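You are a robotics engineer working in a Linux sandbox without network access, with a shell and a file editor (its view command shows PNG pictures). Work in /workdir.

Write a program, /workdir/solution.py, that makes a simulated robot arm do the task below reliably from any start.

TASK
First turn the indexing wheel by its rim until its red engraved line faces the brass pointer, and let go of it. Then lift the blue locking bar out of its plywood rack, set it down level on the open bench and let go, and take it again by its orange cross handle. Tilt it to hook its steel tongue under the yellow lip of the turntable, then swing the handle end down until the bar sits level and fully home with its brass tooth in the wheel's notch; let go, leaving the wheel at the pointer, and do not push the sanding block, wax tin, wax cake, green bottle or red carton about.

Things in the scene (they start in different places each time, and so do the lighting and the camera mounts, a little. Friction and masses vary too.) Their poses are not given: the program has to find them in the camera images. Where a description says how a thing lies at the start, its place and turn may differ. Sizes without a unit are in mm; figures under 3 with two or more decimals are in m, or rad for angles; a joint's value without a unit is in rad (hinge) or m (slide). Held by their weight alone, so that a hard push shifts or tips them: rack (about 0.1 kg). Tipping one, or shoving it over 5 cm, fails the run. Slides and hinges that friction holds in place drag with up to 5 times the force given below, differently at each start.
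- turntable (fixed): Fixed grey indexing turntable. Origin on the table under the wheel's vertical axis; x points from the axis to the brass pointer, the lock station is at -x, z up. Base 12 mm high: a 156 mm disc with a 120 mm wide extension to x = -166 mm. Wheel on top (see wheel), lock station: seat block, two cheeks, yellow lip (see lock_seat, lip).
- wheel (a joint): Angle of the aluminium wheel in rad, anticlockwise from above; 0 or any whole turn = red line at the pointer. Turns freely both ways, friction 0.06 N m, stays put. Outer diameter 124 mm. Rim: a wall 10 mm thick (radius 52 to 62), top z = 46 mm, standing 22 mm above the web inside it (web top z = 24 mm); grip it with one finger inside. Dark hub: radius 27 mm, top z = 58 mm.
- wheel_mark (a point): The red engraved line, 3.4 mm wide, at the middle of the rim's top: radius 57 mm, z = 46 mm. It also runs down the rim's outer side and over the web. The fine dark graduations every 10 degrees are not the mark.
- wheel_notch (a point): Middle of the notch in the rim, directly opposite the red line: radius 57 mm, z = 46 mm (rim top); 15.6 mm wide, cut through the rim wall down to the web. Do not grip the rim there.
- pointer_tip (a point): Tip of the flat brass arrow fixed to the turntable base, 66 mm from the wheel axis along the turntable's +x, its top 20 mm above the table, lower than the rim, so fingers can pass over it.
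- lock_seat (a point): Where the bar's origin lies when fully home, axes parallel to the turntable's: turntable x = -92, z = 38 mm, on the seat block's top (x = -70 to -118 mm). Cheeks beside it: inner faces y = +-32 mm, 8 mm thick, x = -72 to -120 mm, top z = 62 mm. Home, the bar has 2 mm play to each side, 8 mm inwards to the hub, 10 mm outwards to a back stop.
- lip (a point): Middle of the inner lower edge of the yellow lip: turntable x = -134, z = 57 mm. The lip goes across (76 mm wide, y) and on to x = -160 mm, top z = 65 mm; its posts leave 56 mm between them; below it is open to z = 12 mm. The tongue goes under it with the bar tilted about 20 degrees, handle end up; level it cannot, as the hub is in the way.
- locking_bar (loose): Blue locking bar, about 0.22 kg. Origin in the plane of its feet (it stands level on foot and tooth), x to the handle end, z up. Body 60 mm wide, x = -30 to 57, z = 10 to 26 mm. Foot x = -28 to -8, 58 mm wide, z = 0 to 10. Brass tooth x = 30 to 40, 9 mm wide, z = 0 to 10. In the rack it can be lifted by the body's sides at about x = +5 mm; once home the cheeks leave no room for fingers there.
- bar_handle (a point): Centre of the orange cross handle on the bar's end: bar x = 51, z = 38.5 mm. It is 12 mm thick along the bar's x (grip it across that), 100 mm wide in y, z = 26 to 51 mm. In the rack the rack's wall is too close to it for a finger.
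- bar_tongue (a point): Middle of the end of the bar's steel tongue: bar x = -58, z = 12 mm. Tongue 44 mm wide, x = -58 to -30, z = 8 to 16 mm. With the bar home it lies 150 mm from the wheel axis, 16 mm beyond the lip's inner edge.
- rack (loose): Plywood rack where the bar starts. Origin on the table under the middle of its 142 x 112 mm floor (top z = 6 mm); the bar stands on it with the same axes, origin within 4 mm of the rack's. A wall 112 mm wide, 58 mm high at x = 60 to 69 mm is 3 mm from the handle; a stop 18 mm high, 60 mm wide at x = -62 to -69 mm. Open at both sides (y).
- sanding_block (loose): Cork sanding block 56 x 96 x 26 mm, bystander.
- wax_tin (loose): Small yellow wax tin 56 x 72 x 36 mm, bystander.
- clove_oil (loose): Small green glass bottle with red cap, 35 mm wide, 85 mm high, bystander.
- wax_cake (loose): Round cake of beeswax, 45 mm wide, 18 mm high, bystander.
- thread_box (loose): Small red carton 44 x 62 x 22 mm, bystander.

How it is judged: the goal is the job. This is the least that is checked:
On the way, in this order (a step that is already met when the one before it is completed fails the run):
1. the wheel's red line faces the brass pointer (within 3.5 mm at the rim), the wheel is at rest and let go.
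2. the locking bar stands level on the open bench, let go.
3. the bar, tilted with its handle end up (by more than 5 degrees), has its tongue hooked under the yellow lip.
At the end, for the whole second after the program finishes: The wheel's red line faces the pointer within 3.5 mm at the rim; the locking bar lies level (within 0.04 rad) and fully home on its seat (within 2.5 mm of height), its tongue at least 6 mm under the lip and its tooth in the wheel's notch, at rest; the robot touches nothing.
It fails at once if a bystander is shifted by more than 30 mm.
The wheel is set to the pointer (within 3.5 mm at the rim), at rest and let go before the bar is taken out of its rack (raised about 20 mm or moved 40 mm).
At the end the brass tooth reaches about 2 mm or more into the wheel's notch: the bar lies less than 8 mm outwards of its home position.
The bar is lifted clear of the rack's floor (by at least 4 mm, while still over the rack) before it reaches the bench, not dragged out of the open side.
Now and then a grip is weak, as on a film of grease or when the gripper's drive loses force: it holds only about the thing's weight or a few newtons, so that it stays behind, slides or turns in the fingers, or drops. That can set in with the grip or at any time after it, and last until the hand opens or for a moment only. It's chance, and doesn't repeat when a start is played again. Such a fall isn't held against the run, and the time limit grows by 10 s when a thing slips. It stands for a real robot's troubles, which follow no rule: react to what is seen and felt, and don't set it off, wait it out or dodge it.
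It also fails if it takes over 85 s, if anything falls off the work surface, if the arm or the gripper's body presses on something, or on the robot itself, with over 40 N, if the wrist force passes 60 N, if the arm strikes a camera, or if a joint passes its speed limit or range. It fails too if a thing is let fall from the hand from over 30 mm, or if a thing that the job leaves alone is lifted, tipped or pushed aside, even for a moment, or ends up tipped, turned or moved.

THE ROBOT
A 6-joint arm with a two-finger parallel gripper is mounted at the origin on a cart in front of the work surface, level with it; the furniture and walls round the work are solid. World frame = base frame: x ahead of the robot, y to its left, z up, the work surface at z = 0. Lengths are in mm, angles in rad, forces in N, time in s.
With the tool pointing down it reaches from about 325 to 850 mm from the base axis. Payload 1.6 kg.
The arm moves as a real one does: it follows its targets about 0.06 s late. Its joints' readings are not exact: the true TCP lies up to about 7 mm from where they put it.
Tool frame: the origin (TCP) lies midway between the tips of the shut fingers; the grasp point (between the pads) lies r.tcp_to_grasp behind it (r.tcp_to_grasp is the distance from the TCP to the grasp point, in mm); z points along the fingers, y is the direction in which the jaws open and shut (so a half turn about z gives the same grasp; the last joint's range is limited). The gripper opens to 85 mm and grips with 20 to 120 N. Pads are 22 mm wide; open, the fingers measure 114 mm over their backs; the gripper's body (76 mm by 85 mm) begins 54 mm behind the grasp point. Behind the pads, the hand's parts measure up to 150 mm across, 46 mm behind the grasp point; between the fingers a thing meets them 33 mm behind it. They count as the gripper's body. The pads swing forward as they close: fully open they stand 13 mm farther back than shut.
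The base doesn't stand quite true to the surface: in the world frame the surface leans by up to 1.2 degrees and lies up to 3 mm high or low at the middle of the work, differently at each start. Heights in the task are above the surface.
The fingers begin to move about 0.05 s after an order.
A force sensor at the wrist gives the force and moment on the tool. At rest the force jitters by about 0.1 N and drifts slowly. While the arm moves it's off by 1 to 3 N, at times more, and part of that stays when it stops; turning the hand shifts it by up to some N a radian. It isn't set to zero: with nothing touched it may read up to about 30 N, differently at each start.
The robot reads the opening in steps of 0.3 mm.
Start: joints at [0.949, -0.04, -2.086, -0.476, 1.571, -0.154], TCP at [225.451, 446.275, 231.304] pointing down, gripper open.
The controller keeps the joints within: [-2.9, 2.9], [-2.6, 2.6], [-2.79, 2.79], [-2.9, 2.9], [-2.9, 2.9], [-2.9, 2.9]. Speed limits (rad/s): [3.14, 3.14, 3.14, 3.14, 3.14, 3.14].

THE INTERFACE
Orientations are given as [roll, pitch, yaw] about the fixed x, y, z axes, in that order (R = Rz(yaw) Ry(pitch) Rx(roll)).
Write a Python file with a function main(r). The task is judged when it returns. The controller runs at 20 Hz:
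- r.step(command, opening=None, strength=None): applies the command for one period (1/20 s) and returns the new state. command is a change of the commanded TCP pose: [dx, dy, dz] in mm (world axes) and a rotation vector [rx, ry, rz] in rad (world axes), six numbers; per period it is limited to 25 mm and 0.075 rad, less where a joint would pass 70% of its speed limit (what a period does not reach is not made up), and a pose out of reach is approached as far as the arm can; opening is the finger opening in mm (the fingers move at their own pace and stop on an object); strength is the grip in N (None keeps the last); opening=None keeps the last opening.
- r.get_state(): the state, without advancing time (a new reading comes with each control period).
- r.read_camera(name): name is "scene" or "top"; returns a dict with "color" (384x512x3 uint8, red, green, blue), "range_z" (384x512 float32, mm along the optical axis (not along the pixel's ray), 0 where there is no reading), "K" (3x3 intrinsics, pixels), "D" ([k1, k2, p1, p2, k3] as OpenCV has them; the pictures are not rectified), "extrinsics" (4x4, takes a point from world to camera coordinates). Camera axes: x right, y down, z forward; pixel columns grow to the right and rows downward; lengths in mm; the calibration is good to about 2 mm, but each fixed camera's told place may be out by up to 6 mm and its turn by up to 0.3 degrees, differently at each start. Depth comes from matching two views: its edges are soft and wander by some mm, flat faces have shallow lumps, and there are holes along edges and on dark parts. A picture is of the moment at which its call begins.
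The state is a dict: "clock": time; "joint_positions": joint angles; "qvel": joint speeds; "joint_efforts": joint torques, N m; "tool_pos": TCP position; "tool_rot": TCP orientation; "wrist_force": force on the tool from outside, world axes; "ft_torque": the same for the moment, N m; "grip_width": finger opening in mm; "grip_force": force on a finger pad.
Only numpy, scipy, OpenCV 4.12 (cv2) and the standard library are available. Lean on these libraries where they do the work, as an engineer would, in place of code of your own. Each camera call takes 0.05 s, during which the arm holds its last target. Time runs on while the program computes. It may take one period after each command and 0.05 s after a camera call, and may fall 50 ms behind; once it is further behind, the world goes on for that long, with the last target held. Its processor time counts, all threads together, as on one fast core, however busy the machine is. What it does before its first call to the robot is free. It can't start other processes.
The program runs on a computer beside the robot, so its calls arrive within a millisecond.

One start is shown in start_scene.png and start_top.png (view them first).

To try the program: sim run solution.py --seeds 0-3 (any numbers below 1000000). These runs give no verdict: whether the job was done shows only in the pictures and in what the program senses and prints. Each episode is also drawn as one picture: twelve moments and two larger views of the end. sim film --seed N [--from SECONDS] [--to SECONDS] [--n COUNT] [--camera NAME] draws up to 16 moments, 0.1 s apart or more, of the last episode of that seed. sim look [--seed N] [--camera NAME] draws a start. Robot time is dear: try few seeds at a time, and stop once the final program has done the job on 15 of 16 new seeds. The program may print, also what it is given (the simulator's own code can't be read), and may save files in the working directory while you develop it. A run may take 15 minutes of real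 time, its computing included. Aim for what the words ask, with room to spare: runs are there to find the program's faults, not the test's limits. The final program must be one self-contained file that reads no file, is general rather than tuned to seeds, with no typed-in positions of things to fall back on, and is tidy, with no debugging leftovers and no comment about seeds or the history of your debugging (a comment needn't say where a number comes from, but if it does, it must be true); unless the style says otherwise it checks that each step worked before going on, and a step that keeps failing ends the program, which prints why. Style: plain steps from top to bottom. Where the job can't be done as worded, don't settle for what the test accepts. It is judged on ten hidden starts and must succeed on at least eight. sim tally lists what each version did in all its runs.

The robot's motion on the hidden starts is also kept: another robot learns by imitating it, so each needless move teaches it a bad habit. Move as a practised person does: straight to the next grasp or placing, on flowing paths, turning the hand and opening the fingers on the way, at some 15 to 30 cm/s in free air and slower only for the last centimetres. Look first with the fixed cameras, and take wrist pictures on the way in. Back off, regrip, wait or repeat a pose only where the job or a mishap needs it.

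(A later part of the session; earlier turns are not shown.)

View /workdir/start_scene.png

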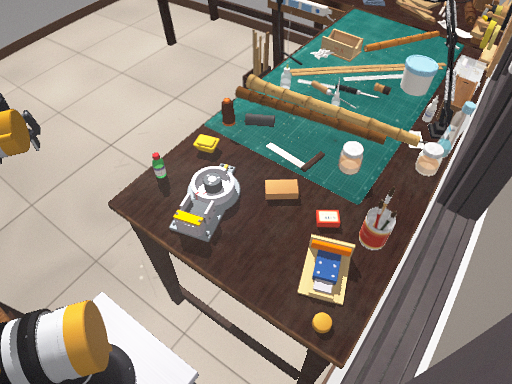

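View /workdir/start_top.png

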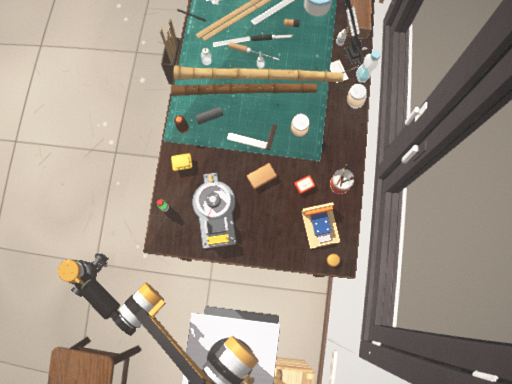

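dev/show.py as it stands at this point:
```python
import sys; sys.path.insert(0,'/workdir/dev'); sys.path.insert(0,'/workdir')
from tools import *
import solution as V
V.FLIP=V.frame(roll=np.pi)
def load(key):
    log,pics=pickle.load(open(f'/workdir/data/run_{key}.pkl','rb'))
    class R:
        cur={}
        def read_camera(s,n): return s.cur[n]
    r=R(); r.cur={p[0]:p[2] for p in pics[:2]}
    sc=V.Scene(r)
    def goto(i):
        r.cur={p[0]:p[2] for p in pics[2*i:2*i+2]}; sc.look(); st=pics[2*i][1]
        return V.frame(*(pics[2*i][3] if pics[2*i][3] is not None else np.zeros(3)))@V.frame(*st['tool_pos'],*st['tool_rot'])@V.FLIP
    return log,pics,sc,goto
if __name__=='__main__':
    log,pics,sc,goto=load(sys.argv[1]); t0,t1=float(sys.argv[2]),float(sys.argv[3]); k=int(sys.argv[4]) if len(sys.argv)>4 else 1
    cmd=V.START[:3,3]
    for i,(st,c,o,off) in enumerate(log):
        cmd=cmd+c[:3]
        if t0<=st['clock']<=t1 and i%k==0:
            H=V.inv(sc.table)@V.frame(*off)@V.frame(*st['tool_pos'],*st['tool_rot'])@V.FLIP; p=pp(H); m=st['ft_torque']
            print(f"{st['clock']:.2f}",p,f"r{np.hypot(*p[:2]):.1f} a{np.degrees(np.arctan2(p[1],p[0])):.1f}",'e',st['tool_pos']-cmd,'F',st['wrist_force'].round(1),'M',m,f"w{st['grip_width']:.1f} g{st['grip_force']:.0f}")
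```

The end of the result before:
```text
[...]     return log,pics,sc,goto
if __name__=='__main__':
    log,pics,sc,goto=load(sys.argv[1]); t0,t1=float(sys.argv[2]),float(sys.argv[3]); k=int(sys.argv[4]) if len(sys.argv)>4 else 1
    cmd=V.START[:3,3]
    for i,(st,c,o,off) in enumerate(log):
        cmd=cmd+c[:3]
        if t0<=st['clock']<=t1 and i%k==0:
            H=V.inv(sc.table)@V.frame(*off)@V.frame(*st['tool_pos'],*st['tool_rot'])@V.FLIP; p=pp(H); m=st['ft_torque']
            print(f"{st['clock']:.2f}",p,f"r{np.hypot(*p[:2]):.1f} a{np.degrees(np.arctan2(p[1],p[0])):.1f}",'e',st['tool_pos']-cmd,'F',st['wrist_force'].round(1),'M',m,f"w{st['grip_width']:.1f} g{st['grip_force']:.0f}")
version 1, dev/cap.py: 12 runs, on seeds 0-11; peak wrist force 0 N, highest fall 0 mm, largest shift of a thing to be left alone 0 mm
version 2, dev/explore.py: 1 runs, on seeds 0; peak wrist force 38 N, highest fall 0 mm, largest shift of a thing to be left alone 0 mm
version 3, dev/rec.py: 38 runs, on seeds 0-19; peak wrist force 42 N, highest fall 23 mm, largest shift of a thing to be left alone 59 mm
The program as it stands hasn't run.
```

```bash
cd /workdir && sed -n 958,1010p solution.py; sim --help; sim tally --help; ls -lt pics | head -30; ls -lt /tmp/bash_jobs.*/ | head -20; grep -l "shift" /tmp/bash_jobs.*/*/stdout | tail
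```

```text
            go_above_handle(arm, scene)
            see_bar(arm, scene)
    raise Failure("the bar will not go home")


# ---------------------------------------------------------------- the job

def do_job(r):
    scene = Scene(r)
    arm = Arm(r)

    set_wheel(arm, scene)
    stand_bar_on_bench(arm, scene)
    lock_wheel(arm, scene)

    angle = scene.wheel_angle()
    if angle is not None and abs(angle) > 3.5 / 57:
        raise Failure("the bar is home, but the wheel has left the pointer")
    x, y = (inv(scene.home) @ scene.bar)[:2, 3]
    line = "is out of view" if angle is None else f"{angle * 57:+.1f} mm from the pointer"
    print(f"Done: the bar lies {x:+.1f} mm inwards of home and {y:+.1f} mm aside, the red line {line}.")


def main(r):
    try:
        do_job(r)
    except (Failure, Mishap) as reason:
        print(f"Stopped: {reason}.")
usage: sim [-h] {run,look,film,tally} ...

positional arguments:
  {run,look,film,tally}

options:
  -h, --help            show this help message and exit
usage: sim tally [-h] [program]

positional arguments:
  program

options:
  -h, --help  show this help message and exit
total 39184
-rw-r--r-- 1 agent agent 1030857 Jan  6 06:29 film_51_19.png
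-rw-r--r-- 1 agent agent  994367 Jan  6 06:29 film_51_18.png
-rw-r--r-- 1 agent agent 1002226 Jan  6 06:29 film_51_17.png
-rw-r--r-- 1 agent agent 1060670 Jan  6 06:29 film_51_16.png
-rw-r--r-- 1 agent agent 1060775 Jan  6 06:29 film_51_15.png
-rw-r--r-- 1 agent agent  999118 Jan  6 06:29 film_51_14.png
-rw-r--r-- 1 agent agent  996688 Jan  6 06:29 film_51_13.png
-rw-r--r-- 1 agent agent 1043802 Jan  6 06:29 film_51_12.png
-rw-r--r-- 1 agent agent 1027658 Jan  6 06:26 film_43_19.png
-rw-r--r-- 1 agent agent  994047 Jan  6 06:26 film_43_18.png
-rw-r--r-- 1 agent agent 1003963 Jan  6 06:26 film_43_17.png
-rw-r--r-- 1 agent agent 1065111 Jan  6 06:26 film_43_16.png
-rw-r--r-- 1 agent agent 1060820 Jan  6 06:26 film_43_15.png
-rw-r--r-- 1 agent agent  998768 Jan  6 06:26 film_43_14.png
-rw-r--r-- 1 agent agent  994259 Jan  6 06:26 film_43_13.png
-rw-r--r-- 1 agent agent 1034168 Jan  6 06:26 film_43_12.png
-rw-r--r-- 1 agent agent 1028935 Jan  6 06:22 film_35_11.png
-rw-r--r-- 1 agent agent  984291 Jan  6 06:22 film_35_10.png
-rw-r--r-- 1 agent agent 1035307 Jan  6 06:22 film_35_9.png
-rw-r--r-- 1 agent agent 1030489 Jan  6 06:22 film_35_8.png
-rw-r--r-- 1 agent agent 1007543 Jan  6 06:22 film_35_7.png
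-rw-r--r-- 1 agent agent 1054669 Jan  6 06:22 film_35_6.png
-rw-r--r-- 1 agent agent  992345 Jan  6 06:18 film_29_7.png
-rw-r--r-- 1 agent agent 1019188 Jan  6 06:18 film_29_6.png
-rw-r--r-- 1 agent agent 1030774 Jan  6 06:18 film_29_5.png
-rw-r--r-- 1 agent agent 1029716 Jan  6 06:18 film_29_4.png
-rw-r--r-- 1 agent agent  988551 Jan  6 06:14 film_25_3.png
-rw-r--r-- 1 agent agent  998350 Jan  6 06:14 film_25_2.png
-rw-r--r-- 1 agent agent  965295 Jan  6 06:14 film_25_1.png
total 4
drwx------ 2 agent agent 4096 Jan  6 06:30 4954d5db4b84
```

```bash
cd /workdir && sim tally dev/rec.py; sim run --help; sim film --help; ls -la . dev data
```

View /workdir/pics/film_51_12.png

```text
version 1, dev/cap.py: 12 runs, on seeds 0-11; peak wrist force 0 N, highest fall 0 mm, largest shift of a thing to be left alone 0 mm
version 2, dev/explore.py: 1 runs, on seeds 0; peak wrist force 38 N, highest fall 0 mm, largest shift of a thing to be left alone 0 mm
version 3, dev/rec.py as it stands: 38 runs, on seeds 0-19; peak wrist force 42 N, highest fall 23 mm, largest shift of a thing to be left alone 59 mm
usage: sim run [-h] [--seeds SEEDS] [--film] program

positional arguments:
  program

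options:
  -h, --help     show this help message and exit
  --seeds SEEDS
  --film
usage: sim film [-h] [--seed SEED] [--from START] [--to STOP] [--n N]
                [--camera CAMERA]

options:
  -h, --help       show this help message and exit
  --seed SEED
  --from START
  --to STOP
  --n N
  --camera CAMERA
.:
total 728
drwxr-xr-x  5 agent agent   4096 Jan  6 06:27 .
drwxr-xr-x 23 root  root    4096 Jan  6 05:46 ..
drwxr-xr-x  3 agent agent   4096 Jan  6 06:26 data
drwxr-xr-x  2 agent agent   4096 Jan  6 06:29 dev
drwxr-xr-x  2 agent agent   4096 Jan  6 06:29 pics
-rw-r--r--  1 agent agent  45329 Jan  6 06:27 solution.py
-rw-r--r--  1 agent agent 362290 Jan  1  1970 start_scene.png
-rw-r--r--  1 agent agent 308168 Jan  1  1970 start_top.png

data:
total 351820
drwxr-xr-x 3 agent agent     4096 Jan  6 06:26 .
drwxr-xr-x 5 agent agent     4096 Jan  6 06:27 ..
-rw-r--r-- 1 agent agent 11014454 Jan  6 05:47 cap_1799214426284907727.pkl
-rw-r--r-- 1 agent agent 11014454 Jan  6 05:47 cap_1799214444774217133.pkl
-rw-r--r-- 1 agent agent 11014454 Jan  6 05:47 cap_1799214445024610255.pkl
-rw-r--r-- 1 agent agent 11014454 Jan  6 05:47 cap_1799214445162682342.pkl
-rw-r--r-- 1 agent agent 11014454 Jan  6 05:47 cap_1799214447608546472.pkl
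-rw-r--r-- 1 agent agent 11014454 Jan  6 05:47 cap_1799214459951764422.pkl
-rw-r--r-- 1 agent agent 11014454 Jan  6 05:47 cap_1799214461062467835.pkl
-rw-r--r-- 1 agent agent 11014454 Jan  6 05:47 cap_1799214463103443244.pkl
-rw-r--r-- 1 agent agent 11014454 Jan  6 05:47 cap_1799214465373853916.pkl
-rw-r--r-- 1 agent agent 11014454 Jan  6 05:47 cap_1799214473673844314.pkl
-rw-r--r-- 1 agent agent 11014454 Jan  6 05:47 cap_1799214474145850742.pkl
-rw-r--r-- 1 agent agent 11014454 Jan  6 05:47 cap_1799214475292417164.pkl
-rw-r--r-- 1 agent agent 25050144 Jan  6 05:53 explore0.pkl
drwxr-xr-x 2 agent agent     4096 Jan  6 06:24 old
-rw-r--r-- 1 agent agent 16733259 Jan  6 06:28 run_347605.pkl
-rw-r--r-- 1 agent agent 25049486 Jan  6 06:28 run_350359.pkl
-rw-r--r-- 1 agent agent 33349796 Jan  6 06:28 run_352806.pkl
-rw-r--r-- 1 agent agent 19478598 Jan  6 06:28 run_353423.pkl
-rw-r--r-- 1 agent agent 33252463 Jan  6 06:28 run_360574.pkl
-rw-r--r-- 1 agent agent 22248717 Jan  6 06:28 run_361502.pkl
-rw-r--r-- 1 agent agent 27796673 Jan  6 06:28 run_362353.pkl
-rw-r--r-- 1 agent agent 25053838 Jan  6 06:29 run_363611.pkl

dev:
total 88
drwxr-xr-x 2 agent agent  4096 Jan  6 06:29 .
drwxr-xr-x 5 agent agent  4096 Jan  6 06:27 ..
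-rw-r--r-- 1 agent agent   488 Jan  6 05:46 cap.py
-rw-r--r-- 1 agent agent   941 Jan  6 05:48 common.py
-rw-r--r-- 1 agent agent  1583 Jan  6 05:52 explore.py
-rw-r--r-- 1 agent agent  1170 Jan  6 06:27 extra.py
-rw-r--r-- 1 agent agent   902 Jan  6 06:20 hooks.py
-rw-r--r-- 1 agent agent   564 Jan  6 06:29 last.py
-rw-r--r-- 1 agent agent   883 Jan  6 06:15 ov.py
-rw-r--r-- 1 agent agent   373 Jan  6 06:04 pics.py
-rw-r--r-- 1 agent agent   153 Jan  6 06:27 plan.txt
-rw-r--r-- 1 agent agent  1285 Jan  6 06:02 rec.py
-rw-r--r-- 1 agent agent  1249 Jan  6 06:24 show.py
-rw-r--r-- 1 agent agent  1030 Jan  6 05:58 t_survey.py
-rw-r--r-- 1 agent agent  1100 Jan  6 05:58 tools.py
-rw-r--r-- 1 agent agent   673 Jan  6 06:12 track.py
-rw-r--r-- 1 agent agent 21724 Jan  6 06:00 vis.py
```

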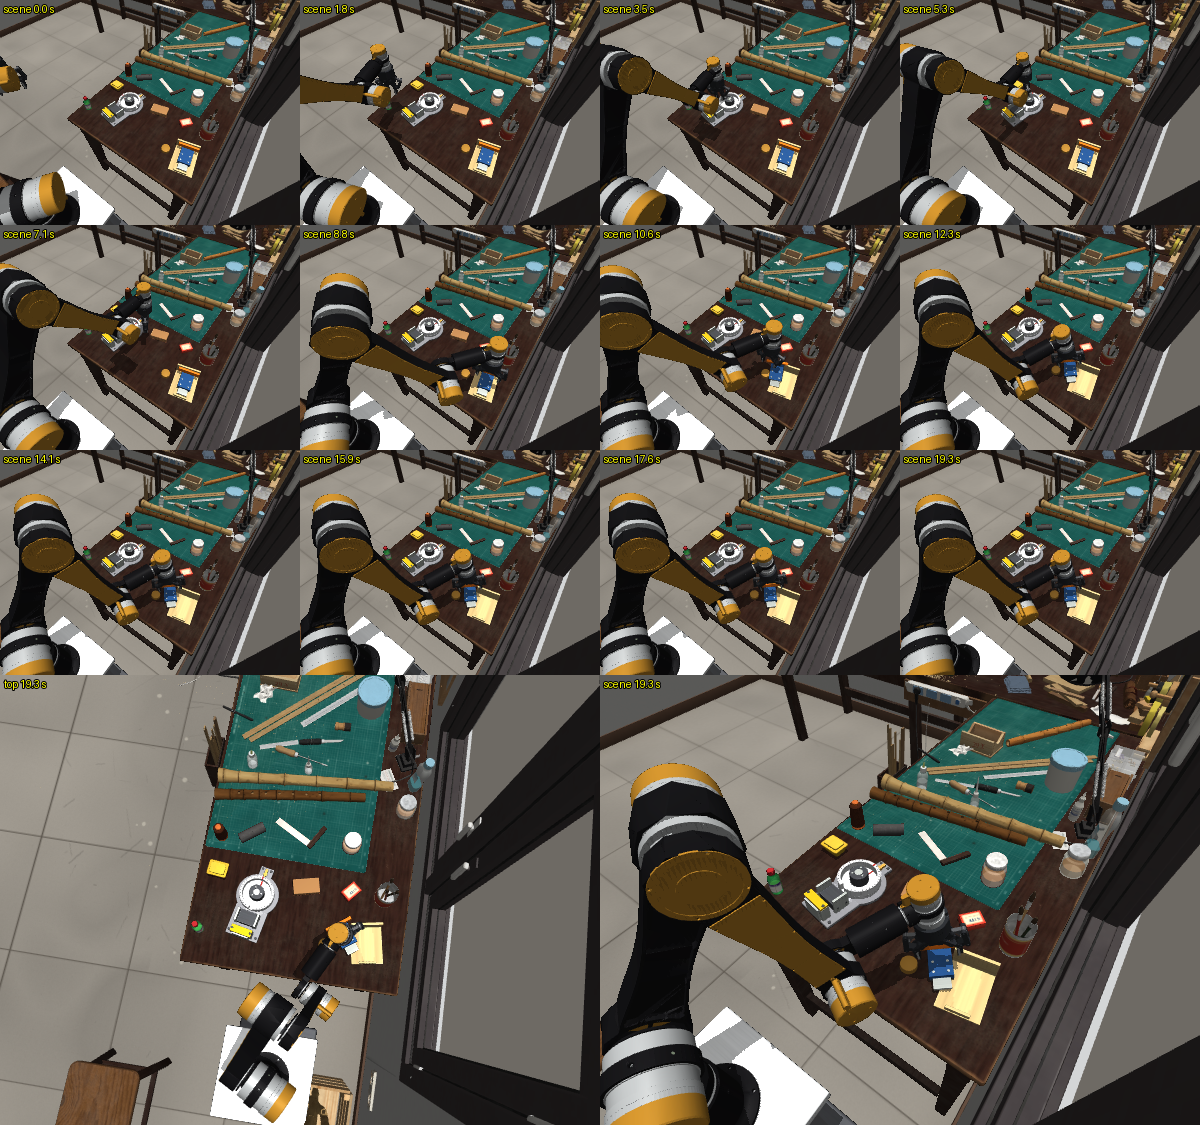

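```bash
cd /workdir && sim film --seed 12 --from 9.6 --to 11.6 --n 16 --camera top; python3 dev/show.py 360574 9.0 12.5 1
```

```text
picture: /workdir/pics/part_1_12.png
9.03 [ -33.83 -439.89   33.63    0.03    0.05   23.06] r441.2 a-94.4 e [-1.06 -0.31  7.19] F [ 3.   7.4 -2.4] M [-0.39  0.12 -0.06] w85.1 g0
9.07 [ -33.76 -439.63   26.73    0.08    0.09   23.06] r440.9 a-94.4 e [-1.05 -0.1   4.9 ] F [ 3.2  8.6 -2.4] M [-0.38  0.13 -0.05] w85.1 g0
9.12 [ -33.6  -439.55   21.76    0.08    0.09   23.05] r440.8 a-94.4 e [-0.88 -0.07  3.56] F [ 2.7  6.9 -2.7] M [-0.38  0.11 -0.05] w85.1 g0
9.18 [ -33.32 -439.59   18.13    0.05    0.06   23.04] r440.9 a-94.3 e [-0.61 -0.17  3.01] F [ 2.2  7.1 -2.1] M [-0.38  0.12 -0.05] w85.1 g0
9.22 [ -33.12 -439.61   15.21    0.02    0.04   23.03] r440.9 a-94.3 e [-0.41 -0.23  2.52] F [ 2.   7.3 -1.7] M [-0.38  0.12 -0.05] w85.1 g0
9.28 [ -33.03 -439.55   12.87    0.02    0.03   23.03] r440.8 a-94.3 e [-0.3  -0.2   1.76] F [ 2.4  7.9 -2. ] M [-0.38  0.11 -0.04] w85.1 g0
9.32 [ -33.   -439.49   11.25    0.02    0.02   23.02] r440.7 a-94.3 e [-0.25 -0.15  0.94] F [ 2.2  7.9 -1.8] M [-0.38  0.11 -0.05] w85.1 g0
9.38 [ -32.94 -439.45   10.4     0.01    0.02   23.02] r440.7 a-94.3 e [-0.17 -0.13  0.36] F [ 1.8  7.9 -2.1] M [-0.39  0.12 -0.05] w85.1 g0
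9.43 [ -32.83 -439.43   10.15   -0.      0.     23.02] r440.7 a-94.3 e [-0.06 -0.14  0.15] F [ 1.9  7.6 -1.9] M [-0.38  0.12 -0.05] w85.1 g0
9.47 [ -32.74 -439.43   10.15   -0.02   -0.01   23.02] r440.6 a-94.3 e [ 0.04 -0.15  0.15] F [ 2.3  8.  -1.6] M [-0.38  0.12 -0.05] w85.1 g0
9.53 [ -32.66 -439.42   10.2    -0.02   -0.02   23.02] r440.6 a-94.3 e [ 0.11 -0.15  0.2 ] F [ 2.3  7.6 -1.7] M [-0.38  0.11 -0.05] w79.5 g0
9.57 [ -32.66 -439.4    10.2    -0.02   -0.02   23.02] r440.6 a-94.3 e [ 0.12 -0.13  0.2 ] F [ 2.2  7.6 -1.6] M [-0.37  0.12 -0.05] w72.8 g0
9.62 [ -32.66 -439.38   10.2    -0.02   -0.02   23.02] r440.6 a-94.3 e [ 0.13 -0.12  0.2 ] F [ 2.3  7.8 -1.4] M [-0.38  0.12 -0.04] w65.8 g0
9.68 [ -32.06 -438.61   10.42    0.07   -0.2    22.97] r439.8 a-94.2 e [0.85 0.53 0.42] F [ 5.6  5.3 -1.4] M [-0.7  -0.25 -0.06] w59.4 g24
9.72 [ -31.96 -438.58   10.43    0.02   -0.15   23.  ] r439.7 a-94.2 e [0.96 0.53 0.44] F [ 3.1  7.  -2.3] M [-0.46  0.04 -0.05] w59.4 g25
9.78 [ -31.98 -438.57   10.42    0.02   -0.15   23.  ] r439.7 a-94.2 e [0.94 0.55 0.25] F [ 2.2  8.  -1.9] M [-0.38  0.1  -0.05] w59.4 g25
9.82 [ -31.98 -438.57   10.41    0.03   -0.16   22.99] r439.7 a-94.2 e [ 0.94  0.55 -0.82] F [ 2.3  7.6 -1.1] M [-0.4   0.09 -0.04] w59.4 g25
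9.88 [ -32.44 -438.35   10.58    0.18   -0.12   22.97] r439.6 a-94.2 e [ 0.53  0.85 -3.7 ] F [ 2.   7.9 -4.5] M [-0.35  0.14 -0.04] w59.4 g25
9.93 [ -32.98 -438.81   12.96    0.19    0.05   22.95] r440.0 a-94.3 e [-0.13  0.53 -7.27] F [ 1.9  7.4 -5.6] M [-0.39  0.15 -0.04] w59.4 g25
9.97 [ -33.05 -439.13   18.65    0.16    0.12   22.95] r440.4 a-94.3 e [ -0.34   0.29 -10.66] F [ 2.   7.7 -5. ] M [-0.39  0.13 -0.05] w59.4 g25
10.03 [ -32.81 -439.23   27.39    0.15    0.12   22.95] r440.5 a-94.3 e [ -0.27   0.08 -13.34] F [ 2.5  7.2 -4. ] M [-0.39  0.12 -0.05] w59.4 g25
10.07 [ -32.64 -439.26   38.42    0.11    0.11   22.92] r440.5 a-94.2 e [ -0.36  -0.9  -14.25] F [ 2.3  6.3 -3.6] M [-0.46  0.14 -0.05] w59.4 g25
10.12 [ -32.35 -438.38   50.26    0.05    0.06   22.76] r439.6 a-94.2 e [ -0.32  -3.06 -12.72] F [ 2.9  7.1 -4.1] M [-0.47  0.16 -0.06] w59.4 g25
10.18 [ -31.69 -435.92   61.46   -0.08   -0.05   22.39] r437.1 a-94.2 e [ 0.18 -6.77 -8.84] F [ 2.2  6.4 -2.2] M [-0.55  0.11 -0.04] w59.4 g25
10.22 [ -31.65 -430.54   69.89   -0.19   -0.15   21.73] r431.7 a-94.2 e [  0.44 -10.74  -4.52] F [ 2.6  4.8 -3. ] M [-0.55  0.12 -0.05] w59.4 g25
10.28 [ -32.32 -421.81   74.89   -0.22   -0.21   20.8 ] r423.0 a-94.4 e [  0.52 -13.81  -1.13] F [ 3.3  6.2 -1.3] M [-0.48  0.11 -0.05] w63.1 g0
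10.32 [ -33.82 -410.37   76.84   -0.16   -0.18   19.63] r411.8 a-94.7 e [  0.25 -15.41   0.5 ] F [ 4.6  6.2 -0.7] M [-0.44  0.12 -0.04] w63.3 g0
10.38 [ -35.91 -397.15   76.77   -0.04   -0.08   18.33] r398.8 a-95.2 e [ -0.24 -15.47   0.57] F [ 0.9  8.1 -1.8] M [-0.4   0.13 -0.03] w63.3 g0
10.43 [ -37.82 -384.     76.39   -0.06   -0.01   16.91] r385.9 a-95.6 e [ -0.56 -15.53   0.87] F [-0.2  5.9 -1.3] M [-0.71  0.38 -0.1 ] w63.3 g1
10.47 [ -39.34 -370.64   75.69   -0.04   -0.04   15.55] r372.7 a-96.1 e [ -0.43 -15.31   1.79] F [ 1.5  6.5 -0.5] M [-0.6   0.3  -0.07] w63.3 g1
10.53 [ -40.79 -357.42   74.21   -0.04   -0.07   14.21] r359.7 a-96.5 e [ -0.24 -15.03   3.06] F [0.3 6.8 0.3] M [-0.57  0.25 -0.05] w63.3 g1
10.57 [ -42.31 -344.52   71.98   -0.07   -0.11   12.87] r347.1 a-97.0 e [ -0.15 -14.86   4.59] F [ 1.6  7.1 -1.9] M [-0.61  0.32 -0.05] w57.5 g1
10.62 [ -43.44 -331.7    69.24   -0.1    -0.23   11.56] r334.5 a-97.5 e [  0.32 -14.74   6.26] F [ 1.6  6.8 -1.2] M [-0.49  0.21 -0.01] w50.2 g0
10.68 [ -45.11 -318.98   65.22   -0.05   -0.21   10.44] r322.2 a-98.0 e [  0.54 -10.83   5.27] F [ 1.5  7.2 -1.8] M [-0.41  0.24 -0.  ] w42.7 g0
10.72 [ -46.48 -307.97   61.7     0.19   -0.22    9.67] r311.5 a-98.6 e [ 1.   -4.86  3.45] F [ 0.6  7.7 -2.7] M [-0.31  0.17  0.02] w35.2 g0
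10.78 [ -47.2  -302.33   59.79    0.2    -0.22    9.14] r306.0 a-98.9 e [ 1.26 -1.1   2.17] F [ 3.   8.8 -2.6] M [-0.3   0.13  0.02] w27.6 g0
10.82 [ -47.53 -300.07   59.04    0.16   -0.22    8.89] r303.8 a-99.0 e [1.39 1.17 0.91] F [ 2.8  8.8 -1.9] M [-0.32  0.13  0.02] w20.1 g0
10.88 [ -47.66 -299.95   59.08    0.12   -0.2     8.78] r303.7 a-99.0 e [ 1.28  1.32 -1.25] F [ 2.3  7.9 -2.4] M [-0.38  0.13  0.03] w25.9 g0
10.93 [ -48.22 -300.41   60.38    0.13   -0.1     8.71] r304.3 a-99.1 e [ 0.62  0.98 -4.63] F [ 1.9  8.3 -2.7] M [-0.37  0.15  0.02] w33.5 g0
10.97 [ -49.17 -301.47   63.93    0.09    0.05    8.61] r305.5 a-99.3 e [-0.57  0.16 -7.72] F [ 3.6  8.2 -1.3] M [-0.41  0.12  0.02] w37.4 g0
11.03 [ -49.71 -301.82   69.61   -0.01    0.15    8.62] r305.9 a-99.4 e [-1.26 -0.02 -8.94] F [ 3.1  8.1 -2.1] M [-0.38  0.16  0.03] w37.7 g0
11.07 [ -49.29 -301.94   76.41   -0.04    0.08    8.62] r305.9 a-99.3 e [-0.98 -0.15 -7.45] F [ 3.1  8.5 -1. ] M [-0.4   0.14  0.02] w37.7 g0
11.12 [ -48.71 -302.09   82.2    -0.08   -0.02    8.62] r306.0 a-99.2 e [-0.52 -0.35 -4.47] F [ 3.  7. -0.] M [-0.4   0.12  0.03] w37.7 g0
11.18 [ -48.41 -302.12   85.66   -0.09   -0.06    8.62] r306.0 a-99.1 e [-0.29 -0.4  -1.87] F [ 2.5  7.4 -1.4] M [-0.4   0.12  0.02] w37.7 g0
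11.22 [ -48.46 -302.09   86.94   -0.09   -0.04    8.62] r306.0 a-99.1 e [-0.36 -0.35 -0.71] F [ 2.4  7.6 -1.2] M [-0.39  0.13  0.02] w37.7 g0
11.28 [ -48.69 -302.09   87.05   -0.07    0.      8.62] r306.0 a-99.2 e [-0.58 -0.3  -0.61] F [ 1.9  7.8 -1.9] M [-0.38  0.15  0.03] w37.7 g0
11.57 [ -47.94 -301.46   87.02   -0.     -0.02    8.65] r305.3 a-99.0 e [-0.32 -0.02 -0.29] F [ 2.4  7.6 -1.6] M [-0.39  0.13  0.02] w37.7 g0
11.62 [ -47.93 -301.47   87.04   -0.     -0.02    8.89] r305.3 a-99.0 e [-0.29  0.65  0.19] F [ 2.   7.6 -1.2] M [-0.4   0.15  0.01] w43.5 g0
11.67 [ -47.06 -301.9    87.62   -0.15   -0.21    9.61] r305.5 a-98.9 e [0.51 1.64 1.89] F [ 2.7  8.1 -0.6] M [-0.39  0.12  0.02] w50.8 g0
11.72 [ -45.67 -303.13   87.67   -0.53   -0.47   11.07] r306.6 a-98.6 e [1.68 2.78 3.8 ] F [ 2.3  8.8 -0.4] M [-0.38  0.12  0.02] w58.3 g0
11.77 [ -44.7  -305.48   86.48   -1.25   -0.65   13.42] r308.7 a-98.3 e [2.27 3.8  5.1 ] F [ 1.7  8.2 -2. ] M [-0.37  0.12 -0.  ] w65.6 g0
11.82 [ -44.01 -308.35   84.19   -2.16   -0.8    16.53] r311.5 a-98.1 e [2.52 4.87 5.65] F [ 1.7  7.8 -2.4] M [-0.36  0.11 -0.02] w72.5 g0
11.87 [ -43.32 -311.52   81.36   -3.21   -0.95   20.14] r314.5 a-97.9 e [2.71 5.79 5.78] F [ 2.4  8.2 -3.7] M [-0.35  0.13 -0.05] w79.0 g0
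11.92 [ -42.67 -315.3    78.31   -4.31   -1.11   23.93] r318.2 a-97.7 e [2.76 6.11 5.69] F [ 3.1  8.8 -1.8] M [-0.33  0.13 -0.07] w84.5 g0
11.97 [ -42.01 -319.39   75.25   -5.44   -1.26   27.78] r322.1 a-97.5 e [2.76 6.14 5.6 ] F [ 2.9  7.8 -2.1] M [-0.31  0.13 -0.1 ] w85.1 g0
12.02 [ -41.33 -323.48   72.21   -6.58   -1.41   31.63] r326.1 a-97.3 e [2.77 6.12 5.49] F [ 3.4  6.4 -1.5] M [-0.28  0.13 -0.12] w85.1 g0
12.07 [ -40.71 -327.51   69.19   -7.7    -1.56   35.43] r330.0 a-97.1 e [2.73 5.92 5.23] F [ 2.8  7.3 -0.3] M [-0.28  0.13 -0.14] w85.1 g0
12.12 [ -40.24 -331.35   66.28   -8.74   -1.67   38.93] r333.8 a-96.9 e [2.56 5.32 4.65] F [ 2.3  8.5 -1.3] M [-0.27  0.14 -0.17] w85.1 g0
12.17 [ -40.09 -335.24   63.72   -9.65   -1.7    41.82] r337.6 a-96.8 e [2.06 3.8  3.77] F [ 2.4  7.7 -1.9] M [-0.26  0.16 -0.18] w85.1 g0
12.22 [ -40.21 -339.17   61.83  -10.36   -1.62   43.85] r341.5 a-96.8 e [1.24 1.3  2.84] F [ 1.2  6.2 -3.2] M [-0.3   0.17 -0.21] w85.1 g0
12.27 [ -39.93 -340.2    60.68  -10.7    -1.77   45.2 ] r342.5 a-96.7 e [1.34 0.76 2.08] F [ 1.5  7.1 -1.3] M [-0.26  0.18 -0.21] w85.1 g0
12.32 [ -39.76 -340.88   60.25  -10.91   -1.8    45.84] r343.2 a-96.7 e [1.39 0.18 1.74] F [ 1.9  7.3 -1.7] M [-0.26  0.16 -0.21] w85.1 g0
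12.37 [ -39.75 -341.15   60.13  -11.     -1.8    46.06] r343.5 a-96.6 e [ 1.35 -0.09  1.63] F [ 2.2  7.4 -1.9] M [-0.26  0.16 -0.21] w85.1 g0
```

View /workdir/pics/part_1_12.png

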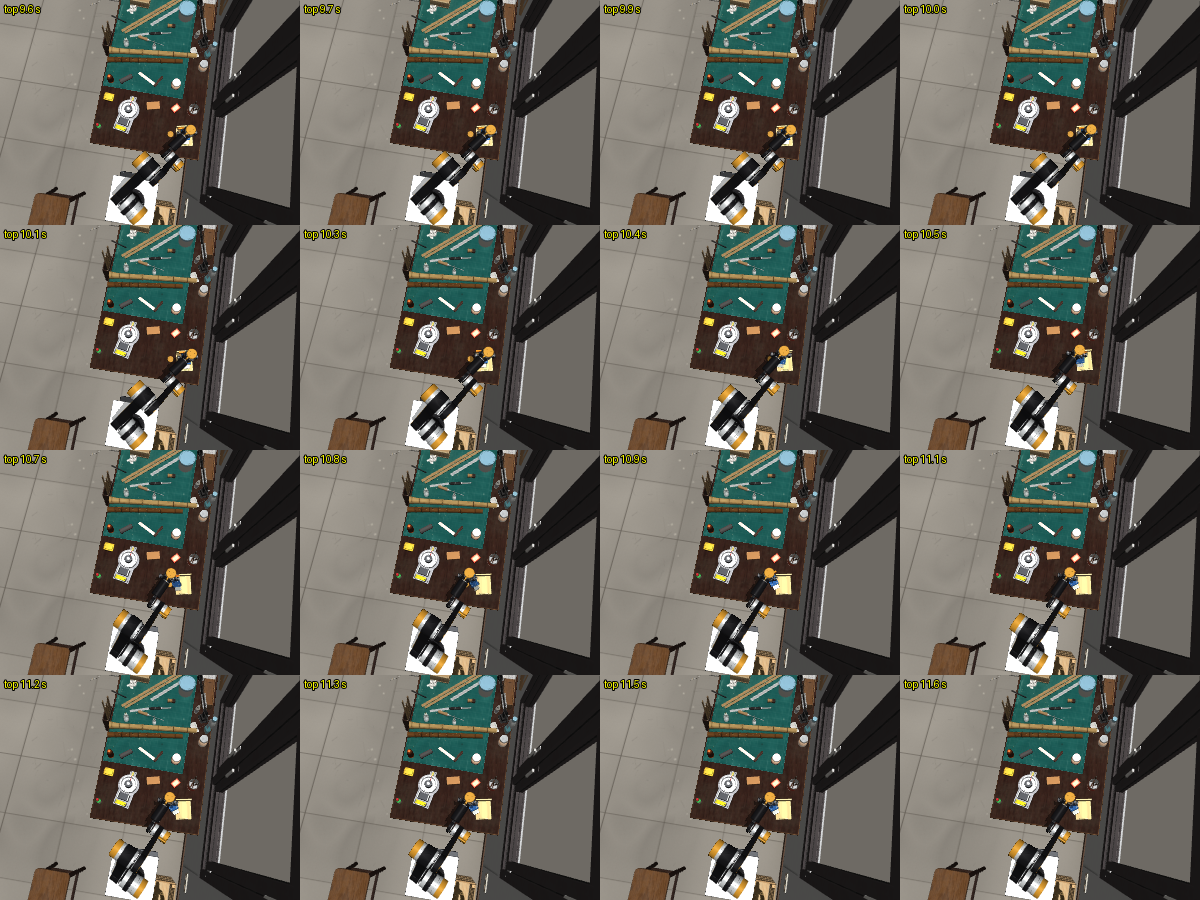

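```bash
cd /workdir && ls -lt data/old | head -30; cat > dev/slips.py <<'E'
import pickle,glob,numpy as np,os
for f in sorted(glob.glob('/workdir/data/old/run_*.pkl'),key=os.path.getmtime):
    log,pics=pickle.load(open(f,'rb'))
    w=np.array([l[0]['grip_width'] for l in log]); g=np.array([l[0]['grip_force'] for l in log]); t=np.array([l[0]['clock'] for l in log])
    print(os.path.basename(f),round(t[-1],1))
    idx=np.where((w[:-3]>57)&(w[:-3]<61)&(abs(w[1:-2]-w[:-3])<1)&(w[3:]<52))[0]
    if len(idx):
        i=idx[0]
        for l in log[i-14:i+8]:
            s=l[0]; print('   ',round(s['clock'],2),s['tool_pos'].round(1),s['wrist_force'].round(1),round(s['grip_width'],1),round(s['grip_force'],1),l[2])
E
python3 dev/slips.py; python3 dev/show.py 347605 14 22 1 | tail -45
```

```text
total 267188
-rw-r--r-- 1 agent agent 25039233 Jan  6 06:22 run_344607.pkl
-rw-r--r-- 1 agent agent 19509058 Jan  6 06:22 run_355096.pkl
-rw-r--r-- 1 agent agent 27862884 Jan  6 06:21 run_355547.pkl
-rw-r--r-- 1 agent agent 19496941 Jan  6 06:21 run_336363.pkl
-rw-r--r-- 1 agent agent 19538383 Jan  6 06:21 run_341548.pkl
-rw-r--r-- 1 agent agent 19500135 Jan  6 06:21 run_347552.pkl
-rw-r--r-- 1 agent agent 25306095 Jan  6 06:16 run_340484.pkl
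-rw-r--r-- 1 agent agent 19666386 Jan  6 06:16 run_354978.pkl
-rw-r--r-- 1 agent agent 38986757 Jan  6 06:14 run_354351.pkl
-rw-r--r-- 1 agent agent 19549175 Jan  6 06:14 run_361347.pkl
-rw-r--r-- 1 agent agent 19559380 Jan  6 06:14 run_364604.pkl
-rw-r--r-- 1 agent agent 19560008 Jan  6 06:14 run_346928.pkl
run_346928.pkl 23.2
run_364604.pkl 23.2
run_361347.pkl 22.3
run_354351.pkl 36.4
run_354978.pkl 31.6
run_340484.pkl 42.3
run_347552.pkl 18.5
run_341548.pkl 21.6
run_336363.pkl 18.1
run_355547.pkl 26.8
run_355096.pkl 19.1
run_344607.pkl 21.2
    8.39 [ 531.2 -218.    14.5] [-5.5  2.9 -3.1] 85.1 0.0 85
    8.44 [ 531.2 -217.9   12. ] [-5.5  3.  -3.7] 85.1 0.0 85
    8.49 [ 531.1 -217.9   10.3] [-4.7  3.  -3.6] 85.1 0.0 85
    8.54 [ 531.1 -217.8    9.3] [-5.1  2.9 -3.8] 85.1 0.0 85
    8.59 [ 531.1 -217.7    8.9] [-5.3  3.3 -3.5] 85.1 0.0 85
    8.64 [ 531.1 -217.7    8.9] [-5.   3.5 -3.4] 85.1 0.0 0
    8.69 [ 531.1 -217.6    8.9] [-5.2  3.4 -3. ] 79.5 0.0 0
    8.74 [ 531.1 -217.6    8.9] [-5.2  3.5 -3.2] 72.8 0.0 0
    8.79 [ 531.1 -217.5    8.8] [-5.3  3.4 -3.2] 65.8 0.0 0
    8.84 [ 531.3 -217.4    9. ] [-3.8  2.2  0.4] 59.4 24.4 0
    8.89 [ 531.3 -217.4    9. ] [-4.6  2.7 -1. ] 59.4 25.0 0
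    8.94 [ 531.3 -217.4    9. ] [-4.6  2.9 -1.7] 59.4 24.8 None
    8.99 [ 531.3 -217.4    9. ] [-4.7  2.8 -1.7] 59.4 24.8 None
    9.04 [ 530.8 -217.1    9.1] [-5.5  2.7 -5.5] 59.4 24.4 None
    9.09 [ 529.9 -216.6   11.1] [-5.8  3.1 -6.7] 59.4 23.3 None
    9.14 [ 529.7 -216.5   16.6] [-5.1  2.3 -6.3] 59.4 19.1 None
    9.19 [ 529.9 -216.5   25.4] [-4.4  2.1 -3.1] 58.0 0.0 None
    9.24 [ 529.8 -216.4   36.6] [-5.   1.9 -3.2] 50.8 0.0 None
    9.29 [ 529.7 -216.3   48.2] [-5.   3.6 -2.4] 43.0 0.0 None
    9.34 [ 529.9 -216.    57.6] [-4.8  4.6 -2. ] 35.2 0.0 None
    9.39 [ 530.2 -215.4   63.2] [-4.9  3.5 -2.7] 27.3 0.0 None
    9.44 [ 530.3 -214.3   65.6] [-5.2  4.  -1.9] 19.3 0.0 37.342
15.17 [-12.5  -72.87 122.81 -11.02  -0.02  89.63] r73.9 a-99.7 e [  0.68 -15.03  -4.73] F [-0.5 -7.1 -2. ] M [-0.05  0.12  0.12] w10.3 g63
15.22 [-16.02 -60.5  127.02 -12.59  -0.06  89.67] r62.6 a-104.8 e [  0.78 -15.32  -3.36] F [-2.6 -6.7 -1.6] M [-0.05  0.19  0.13] w10.3 g63
15.27 [-19.8  -47.3  130.24 -14.13  -0.23  89.74] r51.3 a-112.7 e [  0.83 -14.63  -2.72] F [-2.3 -3.5 -3.8] M [0.15 0.23 0.16] w10.3 g62
15.32 [-23.71 -34.56 132.77 -15.65  -0.23  89.8 ] r41.9 a-124.4 e [  0.63 -13.4   -2.34] F [-1.5 -5.5 -3.1] M [-0.01  0.27  0.12] w10.3 g62
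15.37 [-27.66 -22.16 134.8  -17.03  -0.31  89.88] r35.4 a-141.3 e [  0.22 -10.37  -1.8 ] F [-2.4 -4.9 -2.4] M [0.23 0.35 0.19] w10.3 g63
15.42 [-30.61 -12.66 136.22 -18.2   -0.3   89.91] r33.1 a-157.5 e [-0.03 -7.4  -1.16] F [-3.4 -4.  -2.4] M [0.14 0.33 0.17] w10.3 g63
15.47 [-32.82  -5.69 136.98 -19.03  -0.31  89.96] r33.3 a-170.2 e [-0.31 -3.93 -0.64] F [-3.9 -3.6 -1.6] M [0.14 0.36 0.16] w10.3 g63
15.52 [-34.08  -1.67 137.27 -19.54  -0.28  89.99] r34.1 a-177.2 e [-0.49 -1.21 -0.32] F [-2.8 -3.3 -2. ] M [0.13 0.37 0.16] w10.3 g63
15.57 [-34.46  -0.06 137.41 -19.81  -0.22  89.99] r34.5 a-179.9 e [-0.44  0.15 -0.14] F [-2.2 -4.6 -2.1] M [0.07 0.36 0.15] w10.3 g63
15.62 [-34.43   0.25 137.48 -19.93  -0.17  89.97] r34.4 a179.6 e [-0.33  0.44 -0.07] F [-2.6 -5.3 -2.4] M [0.02 0.35 0.13] w10.3 g63
15.77 [-35.36   0.26 136.91 -20.02  -0.1   89.9 ] r35.4 a179.6 e [-0.05 -0.19  0.16] F [-2.5 -5.4 -2. ] M [0.01 0.35 0.12] w10.3 g63
15.82 [-35.2    0.07 136.73 -20.03  -0.1   89.87] r35.2 a179.9 e [ 0.13 -0.4   0.79] F [-2.2 -5.4 -1.6] M [0.   0.34 0.12] w10.3 g63
15.87 [-35.03   0.01 136.07 -20.05  -0.1   89.86] r35.0 a180.0 e [ 0.45 -0.49  1.99] F [-2.9 -5.6 -1.2] M [0.   0.33 0.12] w10.3 g63
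15.92 [-35.09  -0.03 134.39 -20.03  -0.09  89.86] r35.1 a-180.0 e [ 0.67 -0.48  3.34] F [-2.6 -5.7 -0.6] M [-0.    0.33  0.12] w10.3 g63
15.97 [-35.39  -0.16 131.46 -19.95  -0.06  89.86] r35.4 a-179.7 e [ 0.68 -0.5   4.22] F [-2.6 -5.7 -1.1] M [0.01 0.33 0.13] w10.3 g63
16.02 [-35.8   -0.35 127.66 -19.84  -0.01  89.86] r35.8 a-179.4 e [ 0.53 -0.55  4.37] F [-2.4 -6.1 -1.2] M [-0.01  0.35  0.11] w10.3 g63
16.07 [-36.25  -0.44 123.58 -19.72   0.01  89.89] r36.2 a-179.3 e [ 0.28 -0.5   3.86] F [-2.4 -5.2 -1.9] M [0.01 0.37 0.13] w10.3 g63
16.12 [-36.52  -0.57 119.81 -19.64   0.02  89.89] r36.5 a-179.1 e [ 0.08 -0.55  3.2 ] F [-2.3 -4.4 -2.8] M [0.01 0.36 0.13] w10.3 g63
16.17 [-36.54  -0.77 116.57 -19.6    0.02  89.88] r36.5 a-178.8 e [ 0.04 -0.73  2.79] F [-1.9 -5.1 -2.2] M [0.02 0.36 0.13] w10.3 g63
16.22 [-36.43  -0.93 113.71 -19.6    0.01  89.87] r36.4 a-178.5 e [ 0.1  -0.91  2.68] F [-1.9 -6.  -2.3] M [-0.07  0.35  0.11] w10.3 g63
16.27 [-36.48  -0.76 111.   -19.61   0.    89.89] r36.5 a-178.8 e [ 0.1  -0.74  2.72] F [-2.  -5.  -1.9] M [0.01 0.35 0.12] w10.3 g63
16.32 [-36.51  -0.67 108.29 -19.61   0.    89.91] r36.5 a-178.9 e [ 0.12 -0.65  2.74] F [-1.8 -5.5 -2.8] M [0.01 0.35 0.13] w10.3 g63
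16.37 [-36.63  -0.57 105.59 -19.59  -0.    89.92] r36.6 a-179.1 e [ 0.23 -0.57  2.64] F [-1.9 -5.9 -1.8] M [0.01 0.34 0.14] w10.3 g63
16.42 [-36.97  -0.48 102.95 -19.53   0.    89.95] r37.0 a-179.3 e [ 0.55 -0.56  2.31] F [-2.6 -5.5 -2. ] M [0.01 0.34 0.12] w10.3 g63
16.47 [-37.74  -0.44 100.57 -19.37   0.02  89.98] r37.7 a-179.3 e [ 1.08 -0.65  1.78] F [-2.2 -5.4 -2.7] M [-0.01  0.34  0.12] w10.3 g63
16.52 [-38.98  -0.34  98.88 -19.15   0.01  90.03] r39.0 a-179.5 e [ 1.84 -0.74  1.46] F [-1.4 -5.7 -2.9] M [0.   0.36 0.12] w10.3 g63
16.57 [-40.83  -0.23  97.24 -18.76  -0.    90.03] r40.8 a-179.7 e [ 2.55 -0.8   0.79] F [-1.5 -6.5 -2.1] M [-0.    0.3   0.12] w10.3 g63
16.62 [-43.62  -0.32  95.53 -18.16   0.03  90.03] r43.6 a-179.6 e [ 2.6  -0.89 -0.16] F [-2.6 -6.3 -2.6] M [-0.01  0.33  0.14] w10.3 g63
16.67 [-46.42  -0.27  94.7  -17.58   0.03  90.02] r46.4 a-179.7 e [ 2.64 -0.85 -0.25] F [-2.9 -6.2 -2.4] M [0.   0.32 0.13] w10.3 g63
16.72 [-48.99  -0.1   94.33 -17.     0.01  90.03] r49.0 a-179.9 e [ 2.56 -0.66  0.26] F [-2.5 -5.5  0.4] M [-0.01  0.24  0.13] w14.0 g0
16.77 [-51.26   0.09  93.75 -16.31  -0.    90.05] r51.3 a179.9 e [ 2.09 -0.35  0.78] F [-2.8 -6.5 -1. ] M [-0.03  0.23  0.12] w14.2 g0
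16.82 [-54.06   0.43  92.17 -15.33   0.02  90.13] r54.1 a179.5 e [0.3  0.47 0.61] F [-3.2 -6.2 -1.3] M [-0.02  0.26  0.12] w14.2 g0
16.87 [-56.23   1.35  90.24 -14.14   0.02  90.22] r56.2 a178.6 e [-1.6  1.9  0.4] F [-4.3 -3.6 -0.5] M [0.16 0.3  0.17] w14.2 g0
16.92 [-56.48   1.4   88.49 -12.82   0.03  90.21] r56.5 a178.6 e [-2.44  2.17  0.57] F [-3.4 -5.  -0.3] M [-0.01  0.21  0.12] w14.2 g0
16.97 [-55.95   1.48  86.65 -11.38   0.03  90.22] r56.0 a178.5 e [-2.76  2.33  0.76] F [-4.1 -4.4  0.1] M [-0.01  0.19  0.13] w14.2 g0
17.02 [-55.06   1.52  84.77  -9.88   0.03  90.21] r55.1 a178.4 e [-2.76  2.37  0.86] F [-3.2 -4.7  0.4] M [-0.01  0.15  0.13] w8.4 g0
17.07 [-52.49   1.49  84.62  -8.75   0.07  90.18] r52.5 a178.4 e [-1.11  1.9   2.57] F [-3.3 -4.6 12.3] M [-0.04 -0.17  0.12] w1.4 g18
17.12 [-50.6    2.11  84.41  -7.64  -0.05  90.19] r50.6 a177.6 e [0.29 2.16 3.68] F [-7.8 -5.5 19.2] M [-0.11  0.55  0.11] w0.3 g22
17.17 [-49.21   2.56  84.26  -6.81  -0.14  90.2 ] r49.3 a177.0 e [1.42 2.34 4.29] F [-9.4 -4.9 22.3] M [-0.14  0.75  0.11] w0.3 g24
17.22 [-48.35   2.88  84.2   -6.32  -0.2   90.26] r48.4 a176.6 e [2.2  2.46 4.52] F [-9.1 -5.6 22.6] M [-0.13  0.71  0.11] w0.3 g24
17.27 [-48.05   2.99  84.19  -6.09  -0.22  90.3 ] r48.1 a176.4 e [2.52 2.49 4.02] F [-8.7 -5.6 22.2] M [-0.13  0.69  0.1 ] w0.3 g24
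17.32 [-48.85   3.31  84.1   -5.81  -0.29  90.33] r49.0 a176.1 e [1.83 3.   1.74] F [-8.8 -3.4 19.7] M [0.24 0.64 0.17] w6.1 g10
17.37 [-50.18   2.76  84.5   -5.49  -0.17  90.39] r50.3 a176.9 e [ 0.4   2.8  -2.56] F [-1.5 -3.7  4.1] M [ 0.21 -0.17  0.16] w10.0 g2
17.42 [-51.84   1.6   86.34  -5.09  -0.    90.34] r51.9 a178.2 e [-1.53  2.07 -7.39] F [-2.4 -5.5 -1.4] M [-0.02  0.13  0.13] w10.3 g0
17.47 [-50.84   1.15  90.44  -5.32   0.07  90.32] r50.9 a178.7 e [ 0.79 -0.7   4.4 ] F [-2.4 -6.1  3.8] M [-0.03  0.    0.13] w10.3 g0
```

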